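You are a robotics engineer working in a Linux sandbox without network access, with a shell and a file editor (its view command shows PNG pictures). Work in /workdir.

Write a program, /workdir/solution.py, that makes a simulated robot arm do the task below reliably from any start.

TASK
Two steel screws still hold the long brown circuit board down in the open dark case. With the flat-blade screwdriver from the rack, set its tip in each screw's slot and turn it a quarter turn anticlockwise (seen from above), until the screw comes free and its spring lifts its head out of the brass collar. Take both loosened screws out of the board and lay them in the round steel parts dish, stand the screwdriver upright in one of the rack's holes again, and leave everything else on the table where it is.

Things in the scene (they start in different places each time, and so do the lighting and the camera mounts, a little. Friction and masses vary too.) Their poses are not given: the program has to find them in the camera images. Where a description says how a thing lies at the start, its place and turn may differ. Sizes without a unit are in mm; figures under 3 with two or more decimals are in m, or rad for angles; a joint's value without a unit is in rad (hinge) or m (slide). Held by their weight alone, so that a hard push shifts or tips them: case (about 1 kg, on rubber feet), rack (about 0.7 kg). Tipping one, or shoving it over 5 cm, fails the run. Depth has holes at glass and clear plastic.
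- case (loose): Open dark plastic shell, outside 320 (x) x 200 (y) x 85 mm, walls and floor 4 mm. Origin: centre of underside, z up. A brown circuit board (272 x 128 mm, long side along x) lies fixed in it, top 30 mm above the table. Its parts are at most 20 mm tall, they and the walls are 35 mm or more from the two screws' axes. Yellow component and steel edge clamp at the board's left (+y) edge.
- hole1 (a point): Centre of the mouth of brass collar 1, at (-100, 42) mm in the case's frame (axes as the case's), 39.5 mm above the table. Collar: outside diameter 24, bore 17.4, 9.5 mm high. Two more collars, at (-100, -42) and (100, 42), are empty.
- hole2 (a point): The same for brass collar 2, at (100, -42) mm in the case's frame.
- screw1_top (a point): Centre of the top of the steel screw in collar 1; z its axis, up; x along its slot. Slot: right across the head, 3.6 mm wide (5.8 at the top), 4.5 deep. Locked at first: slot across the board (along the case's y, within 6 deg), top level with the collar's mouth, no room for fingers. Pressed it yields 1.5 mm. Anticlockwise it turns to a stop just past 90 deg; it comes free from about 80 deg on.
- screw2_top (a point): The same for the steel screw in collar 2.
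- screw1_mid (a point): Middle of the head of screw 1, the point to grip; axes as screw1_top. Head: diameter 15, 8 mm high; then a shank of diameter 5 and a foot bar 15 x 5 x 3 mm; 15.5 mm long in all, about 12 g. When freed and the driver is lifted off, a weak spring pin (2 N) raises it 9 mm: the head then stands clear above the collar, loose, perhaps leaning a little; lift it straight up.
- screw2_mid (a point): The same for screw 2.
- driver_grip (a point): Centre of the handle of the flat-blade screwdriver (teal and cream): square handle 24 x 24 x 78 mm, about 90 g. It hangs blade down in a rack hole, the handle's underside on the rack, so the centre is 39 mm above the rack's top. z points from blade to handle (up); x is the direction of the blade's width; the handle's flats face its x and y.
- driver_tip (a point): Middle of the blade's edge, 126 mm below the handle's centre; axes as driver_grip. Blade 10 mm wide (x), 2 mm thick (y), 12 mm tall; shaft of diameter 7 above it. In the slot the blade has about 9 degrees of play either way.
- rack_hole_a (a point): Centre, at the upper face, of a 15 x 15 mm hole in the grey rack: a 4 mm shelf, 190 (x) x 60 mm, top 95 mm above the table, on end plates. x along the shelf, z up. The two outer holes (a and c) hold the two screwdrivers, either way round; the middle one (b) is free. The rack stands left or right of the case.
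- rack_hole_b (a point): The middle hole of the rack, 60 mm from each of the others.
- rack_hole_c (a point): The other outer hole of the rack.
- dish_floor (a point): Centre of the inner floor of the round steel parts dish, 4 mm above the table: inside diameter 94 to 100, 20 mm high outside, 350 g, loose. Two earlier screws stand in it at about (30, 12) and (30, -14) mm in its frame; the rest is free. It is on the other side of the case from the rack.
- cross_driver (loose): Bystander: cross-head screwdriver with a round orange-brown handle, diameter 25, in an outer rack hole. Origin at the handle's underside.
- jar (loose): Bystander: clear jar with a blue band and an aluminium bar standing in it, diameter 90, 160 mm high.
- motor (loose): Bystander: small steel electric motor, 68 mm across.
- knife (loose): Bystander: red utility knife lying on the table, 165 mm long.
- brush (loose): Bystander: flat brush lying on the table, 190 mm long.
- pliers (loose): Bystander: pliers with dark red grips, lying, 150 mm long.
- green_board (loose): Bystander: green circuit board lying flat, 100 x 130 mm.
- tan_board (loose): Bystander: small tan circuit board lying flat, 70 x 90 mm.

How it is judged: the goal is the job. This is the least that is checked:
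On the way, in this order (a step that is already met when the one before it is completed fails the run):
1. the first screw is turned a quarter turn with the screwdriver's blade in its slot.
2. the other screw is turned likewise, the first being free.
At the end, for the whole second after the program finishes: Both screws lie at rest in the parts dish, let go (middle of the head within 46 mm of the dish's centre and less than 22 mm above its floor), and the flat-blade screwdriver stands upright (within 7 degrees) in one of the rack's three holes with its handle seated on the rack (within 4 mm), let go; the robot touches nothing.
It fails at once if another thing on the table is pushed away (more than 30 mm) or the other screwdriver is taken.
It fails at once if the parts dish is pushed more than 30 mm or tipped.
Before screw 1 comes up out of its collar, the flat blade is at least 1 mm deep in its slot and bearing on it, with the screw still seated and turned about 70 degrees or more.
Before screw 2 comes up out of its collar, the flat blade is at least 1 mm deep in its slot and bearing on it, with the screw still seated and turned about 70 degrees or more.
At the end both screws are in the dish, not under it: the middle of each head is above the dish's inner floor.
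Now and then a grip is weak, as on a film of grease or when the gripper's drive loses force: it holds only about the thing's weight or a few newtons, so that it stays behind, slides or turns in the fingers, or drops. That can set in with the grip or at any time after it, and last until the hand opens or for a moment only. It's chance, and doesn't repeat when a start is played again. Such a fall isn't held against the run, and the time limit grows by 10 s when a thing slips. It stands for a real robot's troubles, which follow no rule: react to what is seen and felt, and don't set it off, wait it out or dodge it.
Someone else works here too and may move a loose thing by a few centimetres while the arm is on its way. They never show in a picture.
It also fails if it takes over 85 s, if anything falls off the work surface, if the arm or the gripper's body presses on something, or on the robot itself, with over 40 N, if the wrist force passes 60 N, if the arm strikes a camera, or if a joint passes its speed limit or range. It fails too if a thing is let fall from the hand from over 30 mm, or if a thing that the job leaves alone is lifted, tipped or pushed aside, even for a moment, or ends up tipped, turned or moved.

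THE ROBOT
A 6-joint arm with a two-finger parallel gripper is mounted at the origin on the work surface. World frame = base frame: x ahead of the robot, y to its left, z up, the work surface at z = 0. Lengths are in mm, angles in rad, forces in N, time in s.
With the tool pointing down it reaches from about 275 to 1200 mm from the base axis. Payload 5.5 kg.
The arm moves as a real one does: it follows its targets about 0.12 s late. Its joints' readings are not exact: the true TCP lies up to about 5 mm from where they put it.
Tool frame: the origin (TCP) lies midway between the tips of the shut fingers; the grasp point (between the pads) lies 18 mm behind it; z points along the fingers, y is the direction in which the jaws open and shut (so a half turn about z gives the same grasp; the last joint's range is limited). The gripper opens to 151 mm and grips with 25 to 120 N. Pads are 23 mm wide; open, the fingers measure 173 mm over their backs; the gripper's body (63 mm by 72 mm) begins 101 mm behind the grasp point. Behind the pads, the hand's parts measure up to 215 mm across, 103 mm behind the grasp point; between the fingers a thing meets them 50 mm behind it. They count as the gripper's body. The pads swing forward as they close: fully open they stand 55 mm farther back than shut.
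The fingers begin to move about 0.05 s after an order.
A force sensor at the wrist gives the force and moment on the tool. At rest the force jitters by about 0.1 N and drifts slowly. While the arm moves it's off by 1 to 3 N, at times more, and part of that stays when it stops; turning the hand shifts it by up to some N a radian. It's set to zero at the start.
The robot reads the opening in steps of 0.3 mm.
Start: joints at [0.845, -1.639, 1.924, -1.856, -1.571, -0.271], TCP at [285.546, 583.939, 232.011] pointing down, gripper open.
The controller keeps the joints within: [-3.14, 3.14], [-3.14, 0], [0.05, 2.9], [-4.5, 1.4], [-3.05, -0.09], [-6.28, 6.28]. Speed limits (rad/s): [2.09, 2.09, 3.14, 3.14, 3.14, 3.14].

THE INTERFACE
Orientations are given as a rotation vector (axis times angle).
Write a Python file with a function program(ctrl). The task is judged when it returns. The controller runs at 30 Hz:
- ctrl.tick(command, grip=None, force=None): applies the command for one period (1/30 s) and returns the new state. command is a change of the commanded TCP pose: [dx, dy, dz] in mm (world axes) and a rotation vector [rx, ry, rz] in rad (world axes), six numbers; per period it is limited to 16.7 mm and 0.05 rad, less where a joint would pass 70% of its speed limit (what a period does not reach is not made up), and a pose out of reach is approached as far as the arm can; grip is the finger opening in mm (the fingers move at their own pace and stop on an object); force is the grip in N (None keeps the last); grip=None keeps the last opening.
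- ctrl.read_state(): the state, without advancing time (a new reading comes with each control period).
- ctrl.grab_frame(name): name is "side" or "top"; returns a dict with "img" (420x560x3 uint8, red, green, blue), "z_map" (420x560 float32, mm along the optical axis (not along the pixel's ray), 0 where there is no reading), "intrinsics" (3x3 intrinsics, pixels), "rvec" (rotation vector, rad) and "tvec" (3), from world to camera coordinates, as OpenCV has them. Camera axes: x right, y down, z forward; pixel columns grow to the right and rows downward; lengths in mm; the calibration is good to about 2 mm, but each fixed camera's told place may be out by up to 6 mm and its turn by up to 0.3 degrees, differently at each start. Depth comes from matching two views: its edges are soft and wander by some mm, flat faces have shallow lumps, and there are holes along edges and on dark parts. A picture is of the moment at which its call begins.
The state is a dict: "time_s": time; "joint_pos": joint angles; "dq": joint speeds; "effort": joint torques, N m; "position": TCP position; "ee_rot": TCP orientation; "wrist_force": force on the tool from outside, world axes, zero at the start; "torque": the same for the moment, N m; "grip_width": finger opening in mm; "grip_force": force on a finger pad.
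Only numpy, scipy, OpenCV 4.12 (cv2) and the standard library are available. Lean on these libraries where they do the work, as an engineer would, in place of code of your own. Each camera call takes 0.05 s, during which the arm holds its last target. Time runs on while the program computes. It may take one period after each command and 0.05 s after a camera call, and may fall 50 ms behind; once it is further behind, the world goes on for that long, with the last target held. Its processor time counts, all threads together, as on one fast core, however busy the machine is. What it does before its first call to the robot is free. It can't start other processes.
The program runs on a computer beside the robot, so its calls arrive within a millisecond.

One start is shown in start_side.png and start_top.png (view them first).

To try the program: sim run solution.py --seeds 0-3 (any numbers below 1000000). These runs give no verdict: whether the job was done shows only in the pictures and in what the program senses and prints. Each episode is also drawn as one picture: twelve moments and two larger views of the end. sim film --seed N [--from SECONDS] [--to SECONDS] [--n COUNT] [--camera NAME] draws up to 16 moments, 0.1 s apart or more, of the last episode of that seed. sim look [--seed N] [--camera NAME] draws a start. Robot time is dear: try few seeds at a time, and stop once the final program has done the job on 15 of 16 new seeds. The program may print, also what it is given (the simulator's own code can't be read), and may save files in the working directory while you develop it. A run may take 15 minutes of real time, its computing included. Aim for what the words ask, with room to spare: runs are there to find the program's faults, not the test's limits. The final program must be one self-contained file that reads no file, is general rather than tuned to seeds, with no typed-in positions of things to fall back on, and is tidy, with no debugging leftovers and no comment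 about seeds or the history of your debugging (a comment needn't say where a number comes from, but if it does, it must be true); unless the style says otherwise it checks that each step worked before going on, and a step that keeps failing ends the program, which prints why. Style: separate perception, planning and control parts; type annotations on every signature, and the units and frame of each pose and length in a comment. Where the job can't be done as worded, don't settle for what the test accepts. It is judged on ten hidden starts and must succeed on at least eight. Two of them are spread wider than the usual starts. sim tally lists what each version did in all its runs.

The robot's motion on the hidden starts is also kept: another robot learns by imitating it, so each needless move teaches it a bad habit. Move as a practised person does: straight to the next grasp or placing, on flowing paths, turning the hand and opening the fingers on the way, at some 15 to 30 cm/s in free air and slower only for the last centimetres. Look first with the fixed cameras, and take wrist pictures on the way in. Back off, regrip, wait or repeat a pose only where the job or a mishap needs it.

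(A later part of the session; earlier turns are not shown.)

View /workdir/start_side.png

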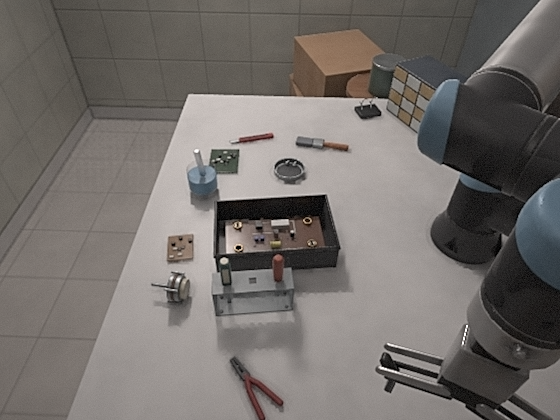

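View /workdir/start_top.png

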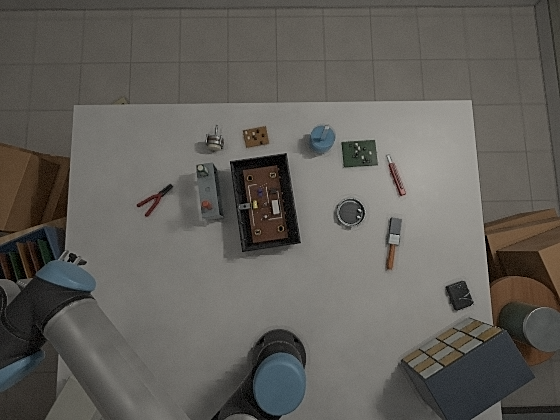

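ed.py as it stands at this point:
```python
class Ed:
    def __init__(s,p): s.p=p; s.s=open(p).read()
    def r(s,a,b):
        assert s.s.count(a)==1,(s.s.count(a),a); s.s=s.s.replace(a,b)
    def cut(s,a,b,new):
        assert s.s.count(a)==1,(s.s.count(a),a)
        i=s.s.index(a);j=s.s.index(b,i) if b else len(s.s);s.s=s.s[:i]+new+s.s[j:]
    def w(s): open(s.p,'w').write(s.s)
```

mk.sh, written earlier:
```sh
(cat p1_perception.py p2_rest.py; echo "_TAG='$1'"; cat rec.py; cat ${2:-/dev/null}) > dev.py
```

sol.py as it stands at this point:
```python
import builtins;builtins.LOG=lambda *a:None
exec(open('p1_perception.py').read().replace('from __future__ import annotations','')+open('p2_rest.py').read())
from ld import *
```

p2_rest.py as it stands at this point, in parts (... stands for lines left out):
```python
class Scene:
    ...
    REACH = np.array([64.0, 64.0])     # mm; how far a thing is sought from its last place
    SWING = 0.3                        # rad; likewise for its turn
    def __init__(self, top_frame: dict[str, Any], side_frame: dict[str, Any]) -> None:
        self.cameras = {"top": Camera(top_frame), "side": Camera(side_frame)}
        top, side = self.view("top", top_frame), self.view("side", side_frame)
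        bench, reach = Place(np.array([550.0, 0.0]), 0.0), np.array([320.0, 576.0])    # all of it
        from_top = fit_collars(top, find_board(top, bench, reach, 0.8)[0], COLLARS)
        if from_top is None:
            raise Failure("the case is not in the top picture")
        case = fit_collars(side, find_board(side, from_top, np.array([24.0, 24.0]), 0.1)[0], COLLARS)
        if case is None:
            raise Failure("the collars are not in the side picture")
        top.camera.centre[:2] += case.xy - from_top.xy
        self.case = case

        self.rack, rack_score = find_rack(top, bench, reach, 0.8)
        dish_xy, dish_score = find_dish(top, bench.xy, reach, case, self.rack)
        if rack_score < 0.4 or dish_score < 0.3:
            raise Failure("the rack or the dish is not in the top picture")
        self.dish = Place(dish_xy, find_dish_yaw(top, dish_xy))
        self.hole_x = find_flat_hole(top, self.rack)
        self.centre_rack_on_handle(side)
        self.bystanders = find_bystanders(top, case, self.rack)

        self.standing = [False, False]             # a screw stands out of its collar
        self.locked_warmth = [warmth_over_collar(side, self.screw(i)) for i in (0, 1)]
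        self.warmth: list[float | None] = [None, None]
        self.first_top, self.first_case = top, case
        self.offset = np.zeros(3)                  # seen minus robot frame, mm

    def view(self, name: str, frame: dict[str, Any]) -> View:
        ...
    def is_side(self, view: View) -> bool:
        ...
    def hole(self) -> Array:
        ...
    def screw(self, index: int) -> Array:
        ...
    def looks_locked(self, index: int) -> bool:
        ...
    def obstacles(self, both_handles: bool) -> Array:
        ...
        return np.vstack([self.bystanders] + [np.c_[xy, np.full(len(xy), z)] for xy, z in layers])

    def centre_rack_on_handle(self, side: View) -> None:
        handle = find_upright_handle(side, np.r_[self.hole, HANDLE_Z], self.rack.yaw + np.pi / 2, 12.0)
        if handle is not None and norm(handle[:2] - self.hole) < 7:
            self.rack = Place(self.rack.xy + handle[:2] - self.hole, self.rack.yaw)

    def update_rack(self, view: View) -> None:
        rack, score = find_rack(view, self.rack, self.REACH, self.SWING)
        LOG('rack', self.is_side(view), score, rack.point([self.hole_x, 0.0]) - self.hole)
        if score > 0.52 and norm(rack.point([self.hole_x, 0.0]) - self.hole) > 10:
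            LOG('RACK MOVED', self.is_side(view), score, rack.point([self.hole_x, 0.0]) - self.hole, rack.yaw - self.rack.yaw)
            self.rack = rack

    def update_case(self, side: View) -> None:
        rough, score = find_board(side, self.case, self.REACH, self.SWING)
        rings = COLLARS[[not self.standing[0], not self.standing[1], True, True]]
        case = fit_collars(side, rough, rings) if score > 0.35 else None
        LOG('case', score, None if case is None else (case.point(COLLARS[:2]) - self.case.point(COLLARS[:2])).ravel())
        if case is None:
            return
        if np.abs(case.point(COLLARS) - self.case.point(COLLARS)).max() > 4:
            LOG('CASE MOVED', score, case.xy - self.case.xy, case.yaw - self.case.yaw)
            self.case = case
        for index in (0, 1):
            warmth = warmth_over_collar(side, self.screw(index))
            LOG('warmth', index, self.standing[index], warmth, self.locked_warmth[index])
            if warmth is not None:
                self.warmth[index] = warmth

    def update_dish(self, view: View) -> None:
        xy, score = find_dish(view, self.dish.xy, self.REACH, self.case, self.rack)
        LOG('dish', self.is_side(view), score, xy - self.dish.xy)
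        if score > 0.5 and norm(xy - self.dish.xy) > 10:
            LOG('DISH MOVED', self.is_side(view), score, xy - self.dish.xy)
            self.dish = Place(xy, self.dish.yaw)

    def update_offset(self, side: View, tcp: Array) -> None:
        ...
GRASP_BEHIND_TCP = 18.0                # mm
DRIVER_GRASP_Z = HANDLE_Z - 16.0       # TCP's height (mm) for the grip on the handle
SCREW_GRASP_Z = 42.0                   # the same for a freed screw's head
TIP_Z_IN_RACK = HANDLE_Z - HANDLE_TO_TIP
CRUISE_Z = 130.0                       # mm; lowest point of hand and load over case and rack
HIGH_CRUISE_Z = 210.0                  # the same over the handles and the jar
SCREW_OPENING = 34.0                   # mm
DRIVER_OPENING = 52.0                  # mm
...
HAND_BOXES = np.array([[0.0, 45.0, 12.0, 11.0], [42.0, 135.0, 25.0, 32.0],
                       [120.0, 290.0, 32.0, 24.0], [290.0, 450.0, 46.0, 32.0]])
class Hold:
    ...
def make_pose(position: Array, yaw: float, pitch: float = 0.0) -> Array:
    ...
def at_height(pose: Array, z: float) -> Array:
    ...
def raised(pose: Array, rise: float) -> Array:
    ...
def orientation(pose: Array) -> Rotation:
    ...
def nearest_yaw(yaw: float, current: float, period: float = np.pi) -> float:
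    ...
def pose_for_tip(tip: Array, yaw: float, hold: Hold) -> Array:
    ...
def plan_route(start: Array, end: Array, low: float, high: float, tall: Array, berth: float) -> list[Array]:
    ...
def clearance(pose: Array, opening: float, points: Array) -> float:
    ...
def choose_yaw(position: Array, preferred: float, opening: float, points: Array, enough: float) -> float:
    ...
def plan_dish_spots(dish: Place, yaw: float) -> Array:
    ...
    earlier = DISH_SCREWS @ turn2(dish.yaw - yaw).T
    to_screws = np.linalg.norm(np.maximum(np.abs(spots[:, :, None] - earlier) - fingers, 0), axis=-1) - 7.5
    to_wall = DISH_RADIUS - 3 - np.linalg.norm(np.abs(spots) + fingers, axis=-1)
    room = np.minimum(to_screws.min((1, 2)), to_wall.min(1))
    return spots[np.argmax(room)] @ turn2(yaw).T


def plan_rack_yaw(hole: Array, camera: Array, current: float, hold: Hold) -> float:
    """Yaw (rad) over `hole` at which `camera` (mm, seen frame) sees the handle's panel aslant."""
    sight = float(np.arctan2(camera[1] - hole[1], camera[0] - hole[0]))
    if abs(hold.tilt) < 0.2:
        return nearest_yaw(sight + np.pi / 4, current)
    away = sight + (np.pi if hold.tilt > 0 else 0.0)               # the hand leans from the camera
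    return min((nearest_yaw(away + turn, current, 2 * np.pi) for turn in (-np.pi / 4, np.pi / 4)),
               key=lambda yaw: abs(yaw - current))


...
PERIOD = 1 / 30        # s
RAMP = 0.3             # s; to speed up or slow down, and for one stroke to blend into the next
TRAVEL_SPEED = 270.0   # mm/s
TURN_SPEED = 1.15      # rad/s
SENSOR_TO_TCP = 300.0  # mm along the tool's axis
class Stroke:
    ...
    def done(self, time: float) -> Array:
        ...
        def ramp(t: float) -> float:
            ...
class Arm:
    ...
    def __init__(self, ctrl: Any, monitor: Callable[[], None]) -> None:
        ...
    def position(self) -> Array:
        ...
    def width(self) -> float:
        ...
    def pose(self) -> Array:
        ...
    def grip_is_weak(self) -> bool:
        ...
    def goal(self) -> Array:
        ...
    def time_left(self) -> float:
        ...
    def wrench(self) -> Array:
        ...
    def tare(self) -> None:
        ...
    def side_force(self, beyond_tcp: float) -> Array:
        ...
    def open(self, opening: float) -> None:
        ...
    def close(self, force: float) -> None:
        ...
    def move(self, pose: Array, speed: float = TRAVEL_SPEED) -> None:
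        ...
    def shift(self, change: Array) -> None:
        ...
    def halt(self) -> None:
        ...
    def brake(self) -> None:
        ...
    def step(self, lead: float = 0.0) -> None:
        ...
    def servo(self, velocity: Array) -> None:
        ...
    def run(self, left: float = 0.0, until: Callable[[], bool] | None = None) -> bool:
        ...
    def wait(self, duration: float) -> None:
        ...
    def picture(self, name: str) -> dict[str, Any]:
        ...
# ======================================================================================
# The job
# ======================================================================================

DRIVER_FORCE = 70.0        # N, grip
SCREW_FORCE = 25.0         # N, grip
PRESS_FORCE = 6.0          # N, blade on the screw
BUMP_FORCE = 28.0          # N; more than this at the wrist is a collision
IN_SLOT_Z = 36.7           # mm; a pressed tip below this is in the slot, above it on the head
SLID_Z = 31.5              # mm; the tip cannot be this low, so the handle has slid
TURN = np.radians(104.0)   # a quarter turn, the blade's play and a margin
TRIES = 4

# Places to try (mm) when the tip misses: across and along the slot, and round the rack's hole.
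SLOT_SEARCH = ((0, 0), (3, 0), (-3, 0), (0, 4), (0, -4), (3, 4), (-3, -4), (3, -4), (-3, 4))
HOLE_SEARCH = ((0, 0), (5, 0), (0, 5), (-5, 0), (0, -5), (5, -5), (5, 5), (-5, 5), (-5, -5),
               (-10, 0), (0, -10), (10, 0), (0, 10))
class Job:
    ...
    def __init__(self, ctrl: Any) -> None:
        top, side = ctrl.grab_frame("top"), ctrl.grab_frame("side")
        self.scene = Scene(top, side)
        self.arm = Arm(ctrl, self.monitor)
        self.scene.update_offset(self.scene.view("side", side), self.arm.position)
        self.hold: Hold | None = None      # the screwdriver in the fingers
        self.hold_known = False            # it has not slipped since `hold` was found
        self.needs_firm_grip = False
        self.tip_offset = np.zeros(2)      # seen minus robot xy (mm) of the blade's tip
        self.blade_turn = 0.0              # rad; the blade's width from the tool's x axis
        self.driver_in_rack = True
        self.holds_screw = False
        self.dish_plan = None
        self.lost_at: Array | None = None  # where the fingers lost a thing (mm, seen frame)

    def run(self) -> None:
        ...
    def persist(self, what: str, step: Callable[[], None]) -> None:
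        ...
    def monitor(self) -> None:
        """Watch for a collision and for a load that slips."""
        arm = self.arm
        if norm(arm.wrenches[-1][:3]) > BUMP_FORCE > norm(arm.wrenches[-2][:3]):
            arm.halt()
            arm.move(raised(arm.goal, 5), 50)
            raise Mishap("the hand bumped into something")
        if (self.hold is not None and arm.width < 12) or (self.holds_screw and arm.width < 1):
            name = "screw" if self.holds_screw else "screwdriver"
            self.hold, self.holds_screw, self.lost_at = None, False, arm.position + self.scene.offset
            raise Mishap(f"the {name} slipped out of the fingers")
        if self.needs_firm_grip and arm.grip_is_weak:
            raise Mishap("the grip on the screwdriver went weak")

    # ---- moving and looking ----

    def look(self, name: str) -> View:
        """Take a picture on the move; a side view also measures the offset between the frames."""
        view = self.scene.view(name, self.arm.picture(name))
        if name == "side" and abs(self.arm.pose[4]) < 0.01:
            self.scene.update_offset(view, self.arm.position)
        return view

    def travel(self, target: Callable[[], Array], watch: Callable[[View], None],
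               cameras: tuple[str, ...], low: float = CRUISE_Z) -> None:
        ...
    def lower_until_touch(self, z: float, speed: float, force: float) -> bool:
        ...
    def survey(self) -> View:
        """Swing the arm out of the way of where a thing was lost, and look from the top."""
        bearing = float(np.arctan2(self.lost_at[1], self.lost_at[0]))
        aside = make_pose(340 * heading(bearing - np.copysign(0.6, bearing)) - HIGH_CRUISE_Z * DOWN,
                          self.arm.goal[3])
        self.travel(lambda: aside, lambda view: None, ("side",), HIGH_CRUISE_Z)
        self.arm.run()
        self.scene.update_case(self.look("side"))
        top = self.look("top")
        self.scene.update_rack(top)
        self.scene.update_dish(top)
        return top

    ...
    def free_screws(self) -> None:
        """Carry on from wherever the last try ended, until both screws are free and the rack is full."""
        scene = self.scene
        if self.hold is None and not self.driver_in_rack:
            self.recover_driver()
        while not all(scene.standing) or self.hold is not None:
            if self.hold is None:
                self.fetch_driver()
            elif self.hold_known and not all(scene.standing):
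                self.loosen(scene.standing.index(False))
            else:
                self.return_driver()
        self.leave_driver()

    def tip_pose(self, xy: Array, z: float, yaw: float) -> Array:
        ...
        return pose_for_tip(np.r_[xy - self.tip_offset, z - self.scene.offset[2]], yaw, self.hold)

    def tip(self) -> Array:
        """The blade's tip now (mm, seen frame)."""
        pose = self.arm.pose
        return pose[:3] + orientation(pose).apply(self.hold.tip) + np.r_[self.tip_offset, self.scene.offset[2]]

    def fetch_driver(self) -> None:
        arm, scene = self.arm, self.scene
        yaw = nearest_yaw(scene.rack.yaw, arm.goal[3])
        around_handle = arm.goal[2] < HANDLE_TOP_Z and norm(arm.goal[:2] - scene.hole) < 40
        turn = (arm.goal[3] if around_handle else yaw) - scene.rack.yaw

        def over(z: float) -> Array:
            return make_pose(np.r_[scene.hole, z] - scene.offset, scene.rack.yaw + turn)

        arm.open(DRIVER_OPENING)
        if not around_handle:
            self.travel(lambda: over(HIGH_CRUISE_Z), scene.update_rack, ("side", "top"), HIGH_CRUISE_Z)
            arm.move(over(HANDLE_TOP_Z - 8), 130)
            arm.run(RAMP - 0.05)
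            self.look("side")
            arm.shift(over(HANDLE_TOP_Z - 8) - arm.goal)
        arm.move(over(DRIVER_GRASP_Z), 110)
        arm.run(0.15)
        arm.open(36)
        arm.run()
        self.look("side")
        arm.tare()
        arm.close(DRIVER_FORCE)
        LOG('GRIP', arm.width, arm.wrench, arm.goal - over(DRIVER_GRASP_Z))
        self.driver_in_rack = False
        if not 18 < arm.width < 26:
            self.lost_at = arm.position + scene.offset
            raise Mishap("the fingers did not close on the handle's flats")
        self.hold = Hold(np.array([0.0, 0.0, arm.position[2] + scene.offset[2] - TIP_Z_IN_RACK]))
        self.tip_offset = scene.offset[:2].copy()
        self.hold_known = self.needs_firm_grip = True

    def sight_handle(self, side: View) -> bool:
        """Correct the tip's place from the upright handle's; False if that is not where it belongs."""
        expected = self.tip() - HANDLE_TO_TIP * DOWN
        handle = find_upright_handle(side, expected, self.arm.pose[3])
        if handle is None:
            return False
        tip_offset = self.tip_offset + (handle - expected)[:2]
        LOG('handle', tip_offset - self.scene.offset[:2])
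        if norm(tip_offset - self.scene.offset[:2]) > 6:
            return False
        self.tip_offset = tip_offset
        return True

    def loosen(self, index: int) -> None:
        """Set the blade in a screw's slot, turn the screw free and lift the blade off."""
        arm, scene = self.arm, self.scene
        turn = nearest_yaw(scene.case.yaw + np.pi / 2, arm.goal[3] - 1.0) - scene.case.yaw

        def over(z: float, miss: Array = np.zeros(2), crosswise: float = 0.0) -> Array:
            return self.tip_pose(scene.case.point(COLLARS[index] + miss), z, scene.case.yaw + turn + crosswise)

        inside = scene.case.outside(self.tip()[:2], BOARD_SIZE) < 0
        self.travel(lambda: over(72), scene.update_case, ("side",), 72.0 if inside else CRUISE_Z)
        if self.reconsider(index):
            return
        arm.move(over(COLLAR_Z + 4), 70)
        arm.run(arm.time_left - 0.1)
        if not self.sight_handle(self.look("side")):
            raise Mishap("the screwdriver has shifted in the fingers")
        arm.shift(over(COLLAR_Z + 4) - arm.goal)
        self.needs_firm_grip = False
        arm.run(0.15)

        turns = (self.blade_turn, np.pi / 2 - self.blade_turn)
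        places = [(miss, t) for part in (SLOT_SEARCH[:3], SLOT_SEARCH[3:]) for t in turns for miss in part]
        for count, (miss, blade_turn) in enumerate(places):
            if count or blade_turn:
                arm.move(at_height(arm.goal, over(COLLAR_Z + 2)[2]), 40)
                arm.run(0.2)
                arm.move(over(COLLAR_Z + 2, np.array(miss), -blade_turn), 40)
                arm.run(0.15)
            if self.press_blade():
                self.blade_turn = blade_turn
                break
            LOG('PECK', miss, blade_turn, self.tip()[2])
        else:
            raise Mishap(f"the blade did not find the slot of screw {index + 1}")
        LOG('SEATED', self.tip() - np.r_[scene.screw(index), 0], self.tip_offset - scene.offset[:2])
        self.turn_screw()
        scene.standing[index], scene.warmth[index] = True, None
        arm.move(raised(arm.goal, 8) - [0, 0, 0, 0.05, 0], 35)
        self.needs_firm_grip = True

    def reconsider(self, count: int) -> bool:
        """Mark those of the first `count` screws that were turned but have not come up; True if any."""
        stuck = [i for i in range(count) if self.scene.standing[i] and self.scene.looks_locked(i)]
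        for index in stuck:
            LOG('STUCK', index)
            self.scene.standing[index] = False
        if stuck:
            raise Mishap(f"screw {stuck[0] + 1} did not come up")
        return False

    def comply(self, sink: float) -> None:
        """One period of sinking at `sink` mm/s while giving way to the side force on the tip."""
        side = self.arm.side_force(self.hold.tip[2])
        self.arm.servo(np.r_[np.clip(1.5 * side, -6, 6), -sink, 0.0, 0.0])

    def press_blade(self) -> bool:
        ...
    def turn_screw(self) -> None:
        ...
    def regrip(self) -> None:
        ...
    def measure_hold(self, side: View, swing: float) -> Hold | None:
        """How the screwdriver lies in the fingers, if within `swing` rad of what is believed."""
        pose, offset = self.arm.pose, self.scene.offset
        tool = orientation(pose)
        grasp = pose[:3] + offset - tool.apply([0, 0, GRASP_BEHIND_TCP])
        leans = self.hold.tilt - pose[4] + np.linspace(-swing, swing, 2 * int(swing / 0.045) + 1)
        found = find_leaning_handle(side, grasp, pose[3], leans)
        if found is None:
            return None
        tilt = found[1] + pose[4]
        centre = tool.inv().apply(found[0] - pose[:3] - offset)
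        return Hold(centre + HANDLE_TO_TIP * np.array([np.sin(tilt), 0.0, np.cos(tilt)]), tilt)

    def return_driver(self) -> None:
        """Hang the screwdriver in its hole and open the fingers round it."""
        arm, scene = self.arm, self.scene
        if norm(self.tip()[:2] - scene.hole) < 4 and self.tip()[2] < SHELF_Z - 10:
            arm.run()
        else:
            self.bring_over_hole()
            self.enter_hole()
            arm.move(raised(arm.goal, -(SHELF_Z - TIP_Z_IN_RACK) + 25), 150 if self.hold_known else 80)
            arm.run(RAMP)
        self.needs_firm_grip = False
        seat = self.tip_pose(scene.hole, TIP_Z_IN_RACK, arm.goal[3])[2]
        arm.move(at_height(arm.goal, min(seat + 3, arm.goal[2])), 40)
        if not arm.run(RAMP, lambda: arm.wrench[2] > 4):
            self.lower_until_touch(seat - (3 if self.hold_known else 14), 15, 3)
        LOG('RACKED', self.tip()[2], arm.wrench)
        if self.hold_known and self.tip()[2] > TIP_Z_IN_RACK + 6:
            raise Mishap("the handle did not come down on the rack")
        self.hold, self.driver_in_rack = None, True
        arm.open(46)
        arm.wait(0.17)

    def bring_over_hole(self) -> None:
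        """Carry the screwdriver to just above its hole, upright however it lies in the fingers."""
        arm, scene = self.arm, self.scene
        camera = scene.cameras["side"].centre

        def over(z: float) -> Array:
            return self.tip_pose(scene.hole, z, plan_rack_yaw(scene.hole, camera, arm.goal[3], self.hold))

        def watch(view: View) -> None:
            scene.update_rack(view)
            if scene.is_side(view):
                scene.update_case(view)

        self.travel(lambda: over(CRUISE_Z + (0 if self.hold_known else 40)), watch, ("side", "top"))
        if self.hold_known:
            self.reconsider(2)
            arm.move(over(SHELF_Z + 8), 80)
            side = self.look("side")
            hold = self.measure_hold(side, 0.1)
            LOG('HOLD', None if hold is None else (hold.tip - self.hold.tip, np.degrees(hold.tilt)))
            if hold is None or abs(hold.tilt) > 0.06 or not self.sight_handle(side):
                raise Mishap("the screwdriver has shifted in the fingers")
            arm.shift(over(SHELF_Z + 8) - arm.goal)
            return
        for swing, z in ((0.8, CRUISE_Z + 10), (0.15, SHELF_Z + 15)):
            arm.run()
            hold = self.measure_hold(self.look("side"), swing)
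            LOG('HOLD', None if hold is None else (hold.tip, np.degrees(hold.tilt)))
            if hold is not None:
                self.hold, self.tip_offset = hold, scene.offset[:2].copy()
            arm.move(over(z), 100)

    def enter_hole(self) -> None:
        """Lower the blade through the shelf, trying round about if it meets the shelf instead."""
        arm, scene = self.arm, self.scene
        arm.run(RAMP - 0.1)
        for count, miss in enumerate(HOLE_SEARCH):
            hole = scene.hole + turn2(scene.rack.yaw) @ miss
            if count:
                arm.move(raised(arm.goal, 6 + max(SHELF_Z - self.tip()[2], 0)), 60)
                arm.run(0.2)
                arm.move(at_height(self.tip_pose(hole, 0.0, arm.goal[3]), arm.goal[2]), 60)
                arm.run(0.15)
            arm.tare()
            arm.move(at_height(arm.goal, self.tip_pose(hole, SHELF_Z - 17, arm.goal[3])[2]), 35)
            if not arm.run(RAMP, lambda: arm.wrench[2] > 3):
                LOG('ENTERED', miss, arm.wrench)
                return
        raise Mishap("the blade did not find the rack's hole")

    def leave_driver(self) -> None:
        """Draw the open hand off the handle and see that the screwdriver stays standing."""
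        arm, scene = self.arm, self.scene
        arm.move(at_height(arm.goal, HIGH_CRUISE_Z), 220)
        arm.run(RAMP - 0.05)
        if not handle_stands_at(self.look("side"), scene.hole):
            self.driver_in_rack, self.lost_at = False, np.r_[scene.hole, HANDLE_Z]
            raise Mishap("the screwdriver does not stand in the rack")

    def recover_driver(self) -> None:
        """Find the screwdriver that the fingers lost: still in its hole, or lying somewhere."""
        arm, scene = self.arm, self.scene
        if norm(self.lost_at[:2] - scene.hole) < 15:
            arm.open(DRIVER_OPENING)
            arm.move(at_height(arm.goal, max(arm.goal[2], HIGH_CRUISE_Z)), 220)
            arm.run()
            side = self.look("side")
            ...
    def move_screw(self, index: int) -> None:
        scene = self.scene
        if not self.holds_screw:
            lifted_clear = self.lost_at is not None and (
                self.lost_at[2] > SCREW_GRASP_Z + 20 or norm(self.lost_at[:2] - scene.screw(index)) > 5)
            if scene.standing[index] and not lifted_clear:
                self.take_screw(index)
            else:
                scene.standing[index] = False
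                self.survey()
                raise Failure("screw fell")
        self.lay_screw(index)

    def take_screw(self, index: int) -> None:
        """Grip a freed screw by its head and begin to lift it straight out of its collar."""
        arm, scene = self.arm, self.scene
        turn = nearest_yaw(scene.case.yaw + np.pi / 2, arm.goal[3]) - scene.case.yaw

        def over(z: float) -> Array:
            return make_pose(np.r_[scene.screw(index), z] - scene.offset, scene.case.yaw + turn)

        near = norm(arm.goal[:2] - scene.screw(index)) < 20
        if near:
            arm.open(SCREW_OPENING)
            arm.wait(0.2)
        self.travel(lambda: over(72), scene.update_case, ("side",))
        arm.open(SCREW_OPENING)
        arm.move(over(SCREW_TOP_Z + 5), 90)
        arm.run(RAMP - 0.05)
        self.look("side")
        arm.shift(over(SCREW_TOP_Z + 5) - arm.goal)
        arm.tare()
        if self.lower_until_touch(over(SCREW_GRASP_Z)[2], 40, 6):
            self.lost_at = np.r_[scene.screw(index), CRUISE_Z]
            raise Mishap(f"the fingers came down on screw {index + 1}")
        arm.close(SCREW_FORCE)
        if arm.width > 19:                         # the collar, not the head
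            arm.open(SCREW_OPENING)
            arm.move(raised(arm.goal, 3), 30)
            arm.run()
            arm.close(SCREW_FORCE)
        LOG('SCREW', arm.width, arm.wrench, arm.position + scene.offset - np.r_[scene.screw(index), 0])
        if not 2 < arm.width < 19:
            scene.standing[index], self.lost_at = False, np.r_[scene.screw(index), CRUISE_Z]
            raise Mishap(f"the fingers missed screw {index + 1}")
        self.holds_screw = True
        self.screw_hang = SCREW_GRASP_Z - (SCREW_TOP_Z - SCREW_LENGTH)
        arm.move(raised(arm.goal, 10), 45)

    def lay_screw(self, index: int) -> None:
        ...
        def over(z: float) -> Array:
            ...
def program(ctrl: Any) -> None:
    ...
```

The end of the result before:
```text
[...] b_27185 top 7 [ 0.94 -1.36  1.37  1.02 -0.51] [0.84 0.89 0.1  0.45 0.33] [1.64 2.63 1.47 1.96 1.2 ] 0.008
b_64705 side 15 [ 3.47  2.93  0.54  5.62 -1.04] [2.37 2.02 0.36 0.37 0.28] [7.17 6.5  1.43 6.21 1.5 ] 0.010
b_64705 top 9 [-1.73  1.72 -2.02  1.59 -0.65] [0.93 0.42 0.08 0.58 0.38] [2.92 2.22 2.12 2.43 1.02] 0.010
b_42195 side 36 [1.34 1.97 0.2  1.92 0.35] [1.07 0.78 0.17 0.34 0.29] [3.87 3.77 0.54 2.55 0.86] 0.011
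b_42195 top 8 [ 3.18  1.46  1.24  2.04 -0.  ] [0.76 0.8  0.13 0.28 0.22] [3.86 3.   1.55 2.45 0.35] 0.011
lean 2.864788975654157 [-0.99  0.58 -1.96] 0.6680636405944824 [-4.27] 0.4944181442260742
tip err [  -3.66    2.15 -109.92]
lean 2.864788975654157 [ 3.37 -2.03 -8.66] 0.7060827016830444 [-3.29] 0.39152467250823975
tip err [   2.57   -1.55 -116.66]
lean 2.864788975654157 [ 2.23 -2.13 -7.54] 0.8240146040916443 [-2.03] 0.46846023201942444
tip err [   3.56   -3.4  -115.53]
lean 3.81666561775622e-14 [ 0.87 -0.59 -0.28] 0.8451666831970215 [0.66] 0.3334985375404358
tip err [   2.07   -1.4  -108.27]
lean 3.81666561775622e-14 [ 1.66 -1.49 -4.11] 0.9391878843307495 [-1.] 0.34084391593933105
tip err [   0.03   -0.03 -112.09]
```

```bash
cd /workdir; python3 - <<'E'
from ed import *
e=Ed('p2_rest.py')
e.r('''        self.dish = Place(dish_xy, find_dish_yaw(top, dish_xy))
        self.hole_x = find_flat_hole(top, self.rack)
        self.centre_rack_on_handle(side)
''','''        self.dish = Place(dish_xy, find_dish_yaw(top, dish_xy))
        self.update_dish(side, tolerance=0.0)
        self.hole_x = find_flat_hole(top, self.rack)
        self.centre_rack_on_handle(side)
        # Each camera's outline of the shelf is biased by the edge faces that it sees.
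        self.outline_bias = {view.camera: self.hole - fit_shelf_edges(view, self.rack).point([self.hole_x, 0.0])
                             for view in (top, side)}
''')
e.cut('    def update_rack(','    def update_case','''    def update_rack(self, view: View) -> None:
        rough, score = find_rack(view, self.rack, self.REACH, self.SWING)
        if score < 0.52:
            return
        outline = fit_shelf_edges(view, rough)
        rack = Place(outline.xy + self.outline_bias[view.camera], outline.yaw)
        LOG('rack', self.is_side(view), score, rack.point([self.hole_x, 0.0]) - self.hole)
        if norm(rack.point([self.hole_x, 0.0]) - self.hole) > 8:
            LOG('RACK MOVED', self.is_side(view), score, rack.point([self.hole_x, 0.0]) - self.hole, rack.yaw - self.rack.yaw)
            self.rack = rack

''')
e.r("    def update_dish(self, view: View) -> None:\n",'''    def update_dish(self, view: View, tolerance: float = 6.0) -> None:
        """Follow the dish if it is more than `tolerance` mm away (8 mm more in the top view)."""
''')
e.r('''        if score > 0.5 and norm(xy - self.dish.xy) > 10:
            LOG('DISH MOVED',''','''        if score > 0.5 and norm(xy - self.dish.xy) > tolerance + (0.0 if self.is_side(view) else 8.0):
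            LOG('DISH MOVED' if tolerance else 'dish0',''')
e.cut('def plan_rack_yaw','# =====','''def aslant_yaw(hole: Array, camera: Array, current: float, hold: Hold) -> float:
    """Yaw (rad) over `hole` at which `camera` (mm, seen frame) can see the screwdriver's tilt."""
    sight = float(np.arctan2(camera[1] - hole[1], camera[0] - hole[0]))
    facing = [sight, sight + np.pi]
    if abs(hold.tilt) > 0.2:
        facing = [facing[int(hold.tilt > 0)]]                      # the hand leans from the camera
    return min((nearest_yaw(yaw + turn, current, 2 * np.pi) for yaw in facing for turn in (-0.7, 0.7)),
               key=lambda yaw: abs(yaw - current))


''')
e.r('''        if self.needs_firm_grip and arm.grip_is_weak:
            raise Mishap("the grip on the screwdriver went weak")
''','''        if self.needs_firm_grip and arm.grip_is_weak:
            if self.hold is not None and self.tip_in_hole():
                arm.halt()
            raise Mishap("the grip went weak")
''')
e.r('''    def fetch_driver(''','''    def tip_in_hole(self) -> bool:
        return norm(self.tip()[:2] - self.scene.hole) < 6 and self.tip()[2] < SHELF_Z - 10

    def fetch_driver(''')
e.cut('    def sight_handle','    def loosen','''    def sight_handle(self, side: View) -> None:
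        """Correct the tip's place from the handle's, if the camera faces it, and notice a slip."""
        expected, yaw = self.tip() - HANDLE_TO_TIP * DOWN, self.arm.pose[3]
        sight = (side.camera.centre - expected)[:2]
        if not self.hold_known or abs(heading(yaw)[:2] @ sight) < 0.8 * norm(sight):
            return
        handle = find_upright_handle(side, expected, yaw, 45.0)
        if handle is not None:
            tip_offset = self.tip_offset + (handle - expected)[:2]
            LOG('handle', tip_offset - self.scene.offset[:2])
            if norm(tip_offset - self.scene.offset[:2]) > 6:
                raise Mishap("the screwdriver has slid in the fingers")
            self.tip_offset = tip_offset
        elif self.doubts_handle:
            self.doubts_handle = False             # if it recurs after a fresh grip, it is the light
            raise Mishap("the screwdriver does not show upright in the fingers")

''')
e.r("        self.needs_firm_grip = False\n        self.tip_offset","        self.doubts_handle = True\n        self.needs_firm_grip = False\n        self.tip_offset")
e.r('''            self.scene.update_offset(view, self.arm.position)
        return view''','''            self.scene.update_offset(view, self.arm.position)
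            if self.hold is not None:
                self.sight_handle(view)
        return view''')
e.r('''        if self.reconsider(index):
            return
''','''        self.check_freed()
''')
e.r('''        if not self.sight_handle(self.look("side")):
            raise Mishap("the screwdriver has shifted in the fingers")
''','''        self.look("side")
''')
e.cut('    def reconsider','    def comply','''    def check_freed(self) -> None:
        """See that the screws turned so far have come up."""
        for index in (0, 1):
            if self.scene.standing[index] and self.scene.looks_locked(index):
                self.scene.standing[index] = False
                raise Mishap(f"screw {index + 1} did not come up")

''')
e.r('''        leans = self.hold.tilt - pose[4] + np.linspace(-swing, swing, 2 * int(swing / 0.045) + 1)
        found = find_leaning_handle(side, grasp, pose[3], leans)
''','''        found = find_leaning_handle(side, grasp, pose[3], self.hold.tilt - pose[4], swing)
''')
e.cut('    def return_driver','    def leave_driver','''    def return_driver(self) -> None:
        """Hang the screwdriver in its hole and open the fingers round it."""
        arm, scene = self.arm, self.scene
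        self.needs_firm_grip = False
        if self.tip_in_hole():
            arm.run()
            arm.tare()
        else:
            if self.hold_known:
                self.bring_over_hole()
            else:
                self.straighten_over_hole()
            self.enter_hole()
            arm.move(at_height(arm.goal, self.tip_pose(scene.hole, TIP_Z_IN_RACK + 14, 0.0)[2]), 130)
            arm.run(RAMP)
        seat = self.tip_pose(scene.hole, TIP_Z_IN_RACK, 0.0)[2]
        arm.move(at_height(arm.goal, min(seat + 2, arm.goal[2])), 25)
        touched = arm.run(RAMP, lambda: arm.wrench[2] > 4) or self.lower_until_touch(seat - 4, 10, 2.5)
        LOG('RACKED', touched, self.tip()[2], arm.wrench)
        self.hold, self.driver_in_rack = None, True
        arm.open(46)
        arm.wait(0.17)

    def bring_over_hole(self) -> None:
        """Carry the screwdriver to just above its hole, a flat of the handle towards the camera."""
        arm, scene = self.arm, self.scene
        turn = nearest_yaw(scene.rack.yaw + np.pi / 2, arm.goal[3] - 0.7) - scene.rack.yaw

        def over(z: float) -> Array:
            return self.tip_pose(scene.hole, z, scene.rack.yaw + turn)

        self.travel(lambda: over(SHELF_Z + 25), self.watch_rack_and_case, ("side", "top"))
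        self.check_freed()
        arm.move(over(SHELF_Z + 4), 60)
        arm.run(arm.time_left - 0.1)
        self.look("side")
        arm.shift(over(SHELF_Z + 4) - arm.goal)

    def straighten_over_hole(self) -> None:
        """The same after a slip: measure how it lies in the fingers and lean the hand to suit."""
        arm, scene = self.arm, self.scene

        def over(z: float) -> Array:
            yaw = aslant_yaw(scene.hole, scene.cameras["side"].centre, arm.goal[3], self.hold)
            return self.tip_pose(scene.hole, z, yaw)

        self.travel(lambda: over(SHELF_Z + 55), self.watch_rack_and_case, ("side", "top"))
        for swing, z in ((0.8, SHELF_Z + 30), (0.1, SHELF_Z + 12)):
            arm.run()
            arm.wait(0.1)
            hold = self.measure_hold(self.look("side"), swing)
            LOG('HOLD', None if hold is None else (hold.tip, np.degrees(hold.tilt)))
            if hold is not None:
                self.hold, self.tip_offset = hold, scene.offset[:2].copy()
            arm.move(over(z), 100)

    def watch_rack_and_case(self, view: View) -> None:
        self.scene.update_rack(view)
        if self.scene.is_side(view):
            self.scene.update_case(view)

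    def enter_hole(self) -> None:
        """Lower the blade through the shelf, trying round about if it meets the shelf instead."""
        arm, scene = self.arm, self.scene
        arm.run(RAMP - 0.1)
        for count, miss in enumerate(HOLE_SEARCH):
            hole = scene.hole + turn2(arm.goal[3]) @ miss
            if count:
                arm.move(raised(arm.goal, 4 + max(SHELF_Z - 4 - self.tip()[2], 0)), 60)
                arm.run(0.2)
                arm.move(at_height(self.tip_pose(hole, 0.0, arm.goal[3]), arm.goal[2]), 60)
                arm.run(0.15)
            arm.tare()
            depth = 8 if self.hold_known and not count else 18
            arm.move(at_height(arm.goal, self.tip_pose(hole, SHELF_Z - depth, 0.0)[2]), 25)
            if not arm.run(RAMP, lambda: arm.wrench[2] > 3):
                LOG('ENTERED', miss, arm.wrench)
                return
            LOG('MISSED', miss, self.tip()[2], arm.wrench)
            if self.hold_known and count == 4:
                break
        raise Mishap("the blade did not find the rack's hole")

''')
e.r("BUMP_FORCE = 28.0 ","BUMP_FORCE = 35.0 ")
e.r('''        near = norm(arm.goal[:2] - scene.screw(index)) < 20
        if near:
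            arm.open(SCREW_OPENING)
            arm.wait(0.2)
        self.travel(lambda: over(72), scene.update_case, ("side",))
        arm.open(SCREW_OPENING)
        arm.move(over(SCREW_TOP_Z + 5), 90)
        arm.run(RAMP - 0.05)
        self.look("side")
        arm.shift(over(SCREW_TOP_Z + 5) - arm.goal)
        arm.tare()
''','''        arm.open(SCREW_OPENING)
        if norm(arm.goal[:2] - scene.screw(index)) < 8:        # it stayed behind at the last try
            arm.halt()
            arm.wait(0.17)
        else:
            self.travel(lambda: over(72), scene.update_case, ("side",))
            arm.move(over(SCREW_TOP_Z + 3), 90)
            arm.run(RAMP - 0.05)
            self.look("side")
            arm.shift(over(SCREW_TOP_Z + 3) - arm.goal)
        arm.tare()
''')
e.r("over(SCREW_GRASP_Z)[2], 40, 6)","over(SCREW_GRASP_Z)[2], 30, 5)")
e.r('''        arm.move(raised(arm.goal, 10), 45)
''','''        arm.move(raised(arm.goal, 9), 35)
        if arm.run(RAMP - 0.1, lambda: arm.grip_is_weak):
            self.holds_screw, self.lost_at = False, None
            raise Mishap("the grip went weak")
''')
e.r("self.lost_at[2] > SCREW_GRASP_Z + 20","self.lost_at[2] > SCREW_GRASP_Z + 30")
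e.r('''            if self.hold is not None and self.tip_in_hole():''','''            if self.tip_in_hole():''')
e.r('''            self.hold, self.holds_screw, self.lost_at = None, False, arm.position + self.scene.offset
''','''            self.hold, self.holds_screw, self.lost_at = None, False, arm.position + self.scene.offset
''')
e.r("        self.leave_driver()\n","        self.leave_driver()\n        self.lost_at = None\n")
e.w()
E
cat > f1.py <<'E'
_J=[None];_init=Job.__init__
def _i(self,c): _J[0]=self;_init(self,c)
Job.__init__=_i
_st={'t':None}
def _FAULT(s,g,f):
    j=_J[0];key=int(abs(s.F[0][2]['tvec'][1])*1000)%100000
    if _st['t'] is None and hasattr(j,'hold') and _WHEN[key](j): _st['t']=len(s.S);LOG('INJECT',j.arm.position)
    if _st['t'] is not None and len(s.S)<_st['t']+6: return 34,f
    return g,f
def _drv(j,c): return j.hold is not None and c(j.tip())
def _scr(j,c): return j.holds_screw and c(j.arm.position)
E
cat f1.py > f2.py; cat >> f2.py <<'E'
_WHEN={48351:lambda j:_drv(j,lambda t:t[2]>120 and norm(t[:2]-j.scene.hole)>50),
50281:lambda j:_drv(j,lambda t:t[2]>120 and norm(t[:2]-j.scene.hole)>110),
41388:lambda j:_drv(j,lambda t:j.scene.standing[0] and norm(t[:2]-j.scene.screw(0))>60),
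27185:lambda j:_drv(j,lambda t:j.scene.standing[0] and t[2]>45),
64705:lambda j:_scr(j,lambda p:p[2]>85),
42195:lambda j:_scr(j,lambda p:p[2]>120 and norm(p[:2]-j.scene.screw(0))>170)}
E
sh mk.sh c f2.py; sim run dev.py --seeds 0-5
```

```text
seed 0: ran (7.64 s, 0.06 s of it while the program computed)
  peaks (forces smoothed over 0.04 s; joint_speed as a share of its limit): {'wrist_N': 6.88, 'joint_speed': 0.41}
  printed:
    4.3 s: the grip went weak
    4.6 s: the screwdriver slipped out of the fingers
    Stopped: driver fell
    LOG logs/c_48351 t=6.2
    2.98 GRIP 21.91 [ 0.59  0.15  5.41  0.04 -0.08 -0.  ] [ 0.13 -0.3  -0.33 -0.    0.  ]
    4.22 INJECT [400.7  276.88 240.03]
seed 1: ran (9.94 s, 0.06 s of it while the program computed)
  peaks (forces smoothed over 0.04 s; joint_speed as a share of its limit): {'wrist_N': 7.54, 'joint_speed': 0.46}
  printed:
    6.7 s: the grip went weak
    7.0 s: the screwdriver slipped out of the fingers
    Stopped: driver fell
    LOG logs/c_50281 t=8.5
    5.36 GRIP 22.24 [-0.2   0.55  6.54  0.05  0.03  0.01] [-0.69 -1.94 -0.94 -0.    0.  ]
    6.61 INJECT [ 372.01 -223.17  239.5 ]
seed 2: stopped at 15.46 s: the force at the wrist passed 60 N (15.46 s, 0.06 s of it while the program computed)
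  peaks (forces smoothed over 0.04 s; joint_speed as a share of its limit): {'wrist_N': 60.34, 'joint_speed': 0.36}
  printed:
    10.1 s: the grip went weak
    13.5 s: the hand bumped into something
    14.4 s: the hand bumped into something
    15.4 s: the hand bumped into something
    Stopped: could not free the screws and put the screwdriver back in 4 tries
    LOG logs/c_41388 t=15.4
seed 3: ran (46.77 s, 0.07 s of it while the program computed)
  peaks (forces smoothed over 0.04 s; joint_speed as a share of its limit): {'wrist_N': 11.94, 'joint_speed': 0.5}
  printed:
    11.4 s: the grip went weak
    LOG logs/c_27185 t=45.4
    5.10 GRIP 22.24 [ 0.27 -0.12  6.03  0.   -0.01  0.  ] [-1.08 -0.66 -0.08  0.    0.  ]
    9.05 SEATED [ 0.02  0.04 33.8 ] [-1.19 -1.55]
    11.35 INJECT [473.5   46.32 154.37]
    13.92 HOLD (array([-13.07,   0.  , 150.15]), np.float64(-4.239945716871934))
    14.57 HOLD (array([-14.1,   0. , 149. ]), np.float64(-4.507090858232202))
    16.15 ENTERED (0, 0) [ 0.46 -0.31 -0.73 -0.26 -0.03 -0.01]
    17.62 RACKED True 7.33 [-0.58  1.47  7.66  0.59  0.3   0.05]
    18.87 GRIP 21.91 [-0.08 -0.22  4.97 -0.01  0.07  0.  ] [-0.75 -1.48 -0.25  0.    0.  ]
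    23.48 SEATED [ 0.08  0.07 33.02] [-0.12 -2.14]
    28.47 ENTERED (0, 0) [-0.31  0.47 -0.04  0.02 -0.02 -0.  ]
    29.97 RACKED True 7.62 [-0.96  0.95  9.14  0.3   0.36 -0.  ]
    33.65 SCREW 11.29 [ 2.24  0.66  1.74  0.13 -0.75 -0.  ] [ 0.35 -0.01 42.24]
    36.78 LAID True [ 3.32 22.14 13.13] [-0.85 -0.96  4.66 -0.21  0.31  0.  ] 11.29 -88.10
    40.67 SCREW 11.62 [ 0.08 -0.1   1.19  0.02  0.03 -0.01] [ 0.04  0.03 42.04]
    44.27 LAID True [ 4.29 -5.84 12.78] [-1.96 -0.11 10.44 -0.04  0.79  0.  ] 11.62 -88.10
seed 4: ran (30.53 s, 0.05 s of it while the program computed)
  peaks (forces smoothed over 0.04 s; joint_speed as a share of its limit): {'wrist_N': 9.57, 'joint_speed': 0.53}
  printed:
    26.9 s: the screw slipped out of the fingers
    Stopped: screw fell
    LOG logs/c_64705 t=29.1
    5.32 GRIP 21.91 [ 0.19 -0.21  4.72  0.03 -0.16  0.  ] [ 0.07 -1.72 -0.62  0.    0.  ]
    9.50 SEATED [ 0.32 -0.06 32.92] [-1.52 -0.49]
    14.92 SEATED [ 0.19  0.   33.16] [-1.06 -1.73]
    19.93 ENTERED (0, 0) [ 0.09  0.84  0.22  0.05 -0.02  0.  ]
    21.40 RACKED True 7.87 [-0.85  1.06  7.78  0.34  0.33 -0.01]
    25.63 SCREW 11.62 [ 0.54 -0.3   1.84 -0.05 -0.26 -0.  ] [ 0.14 -0.02 42.1 ]
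    26.45 INJECT [463.37 147.15  87.96]
seed 5: ran (28.38 s)
  peaks (forces smoothed over 0.04 s; joint_speed as a share of its limit): {'wrist_N': 10.75, 'joint_speed': 0.51}
  printed:
    24.5 s: the screw slipped out of the fingers
    Stopped: screw fell
    LOG logs/c_42195 t=27.0
    2.98 GRIP 21.91 [ 0.84  0.03  4.84  0.04 -0.22 -0.  ] [ 1.25 -0.09  0.45  0.    0.  ]
    7.10 SEATED [ 0.37 -0.03 32.34] [-0.41 -0.89]
    12.55 SEATED [ 0.21 -0.01 32.69] [ 0.01 -0.87]
    17.47 ENTERED (0, 0) [-0.05 -0.2  -0.54 -0.06 -0.02 -0.  ]
    19.07 RACKED True 6.69 [-1.84 -0.62  9.27 -0.24  0.63  0.  ]
    22.28 SCREW 11.29 [ 0.81  0.25  0.47 -0.03 -0.34  0.01] [ 0.18  0.01 42.16]
    23.95 INJECT [555.07   8.52 140.06]
seed 0 drawn, picture: /workdir/pics/film_23_0.png
seed 1 drawn, picture: /workdir/pics/film_23_1.png
seed 2 drawn, picture: /workdir/pics/film_23_2.png
seed 3 drawn, picture: /workdir/pics/film_23_3.png
seed 4 drawn, picture: /workdir/pics/film_23_4.png
seed 5 drawn, picture: /workdir/pics/film_23_5.png
6 run
```

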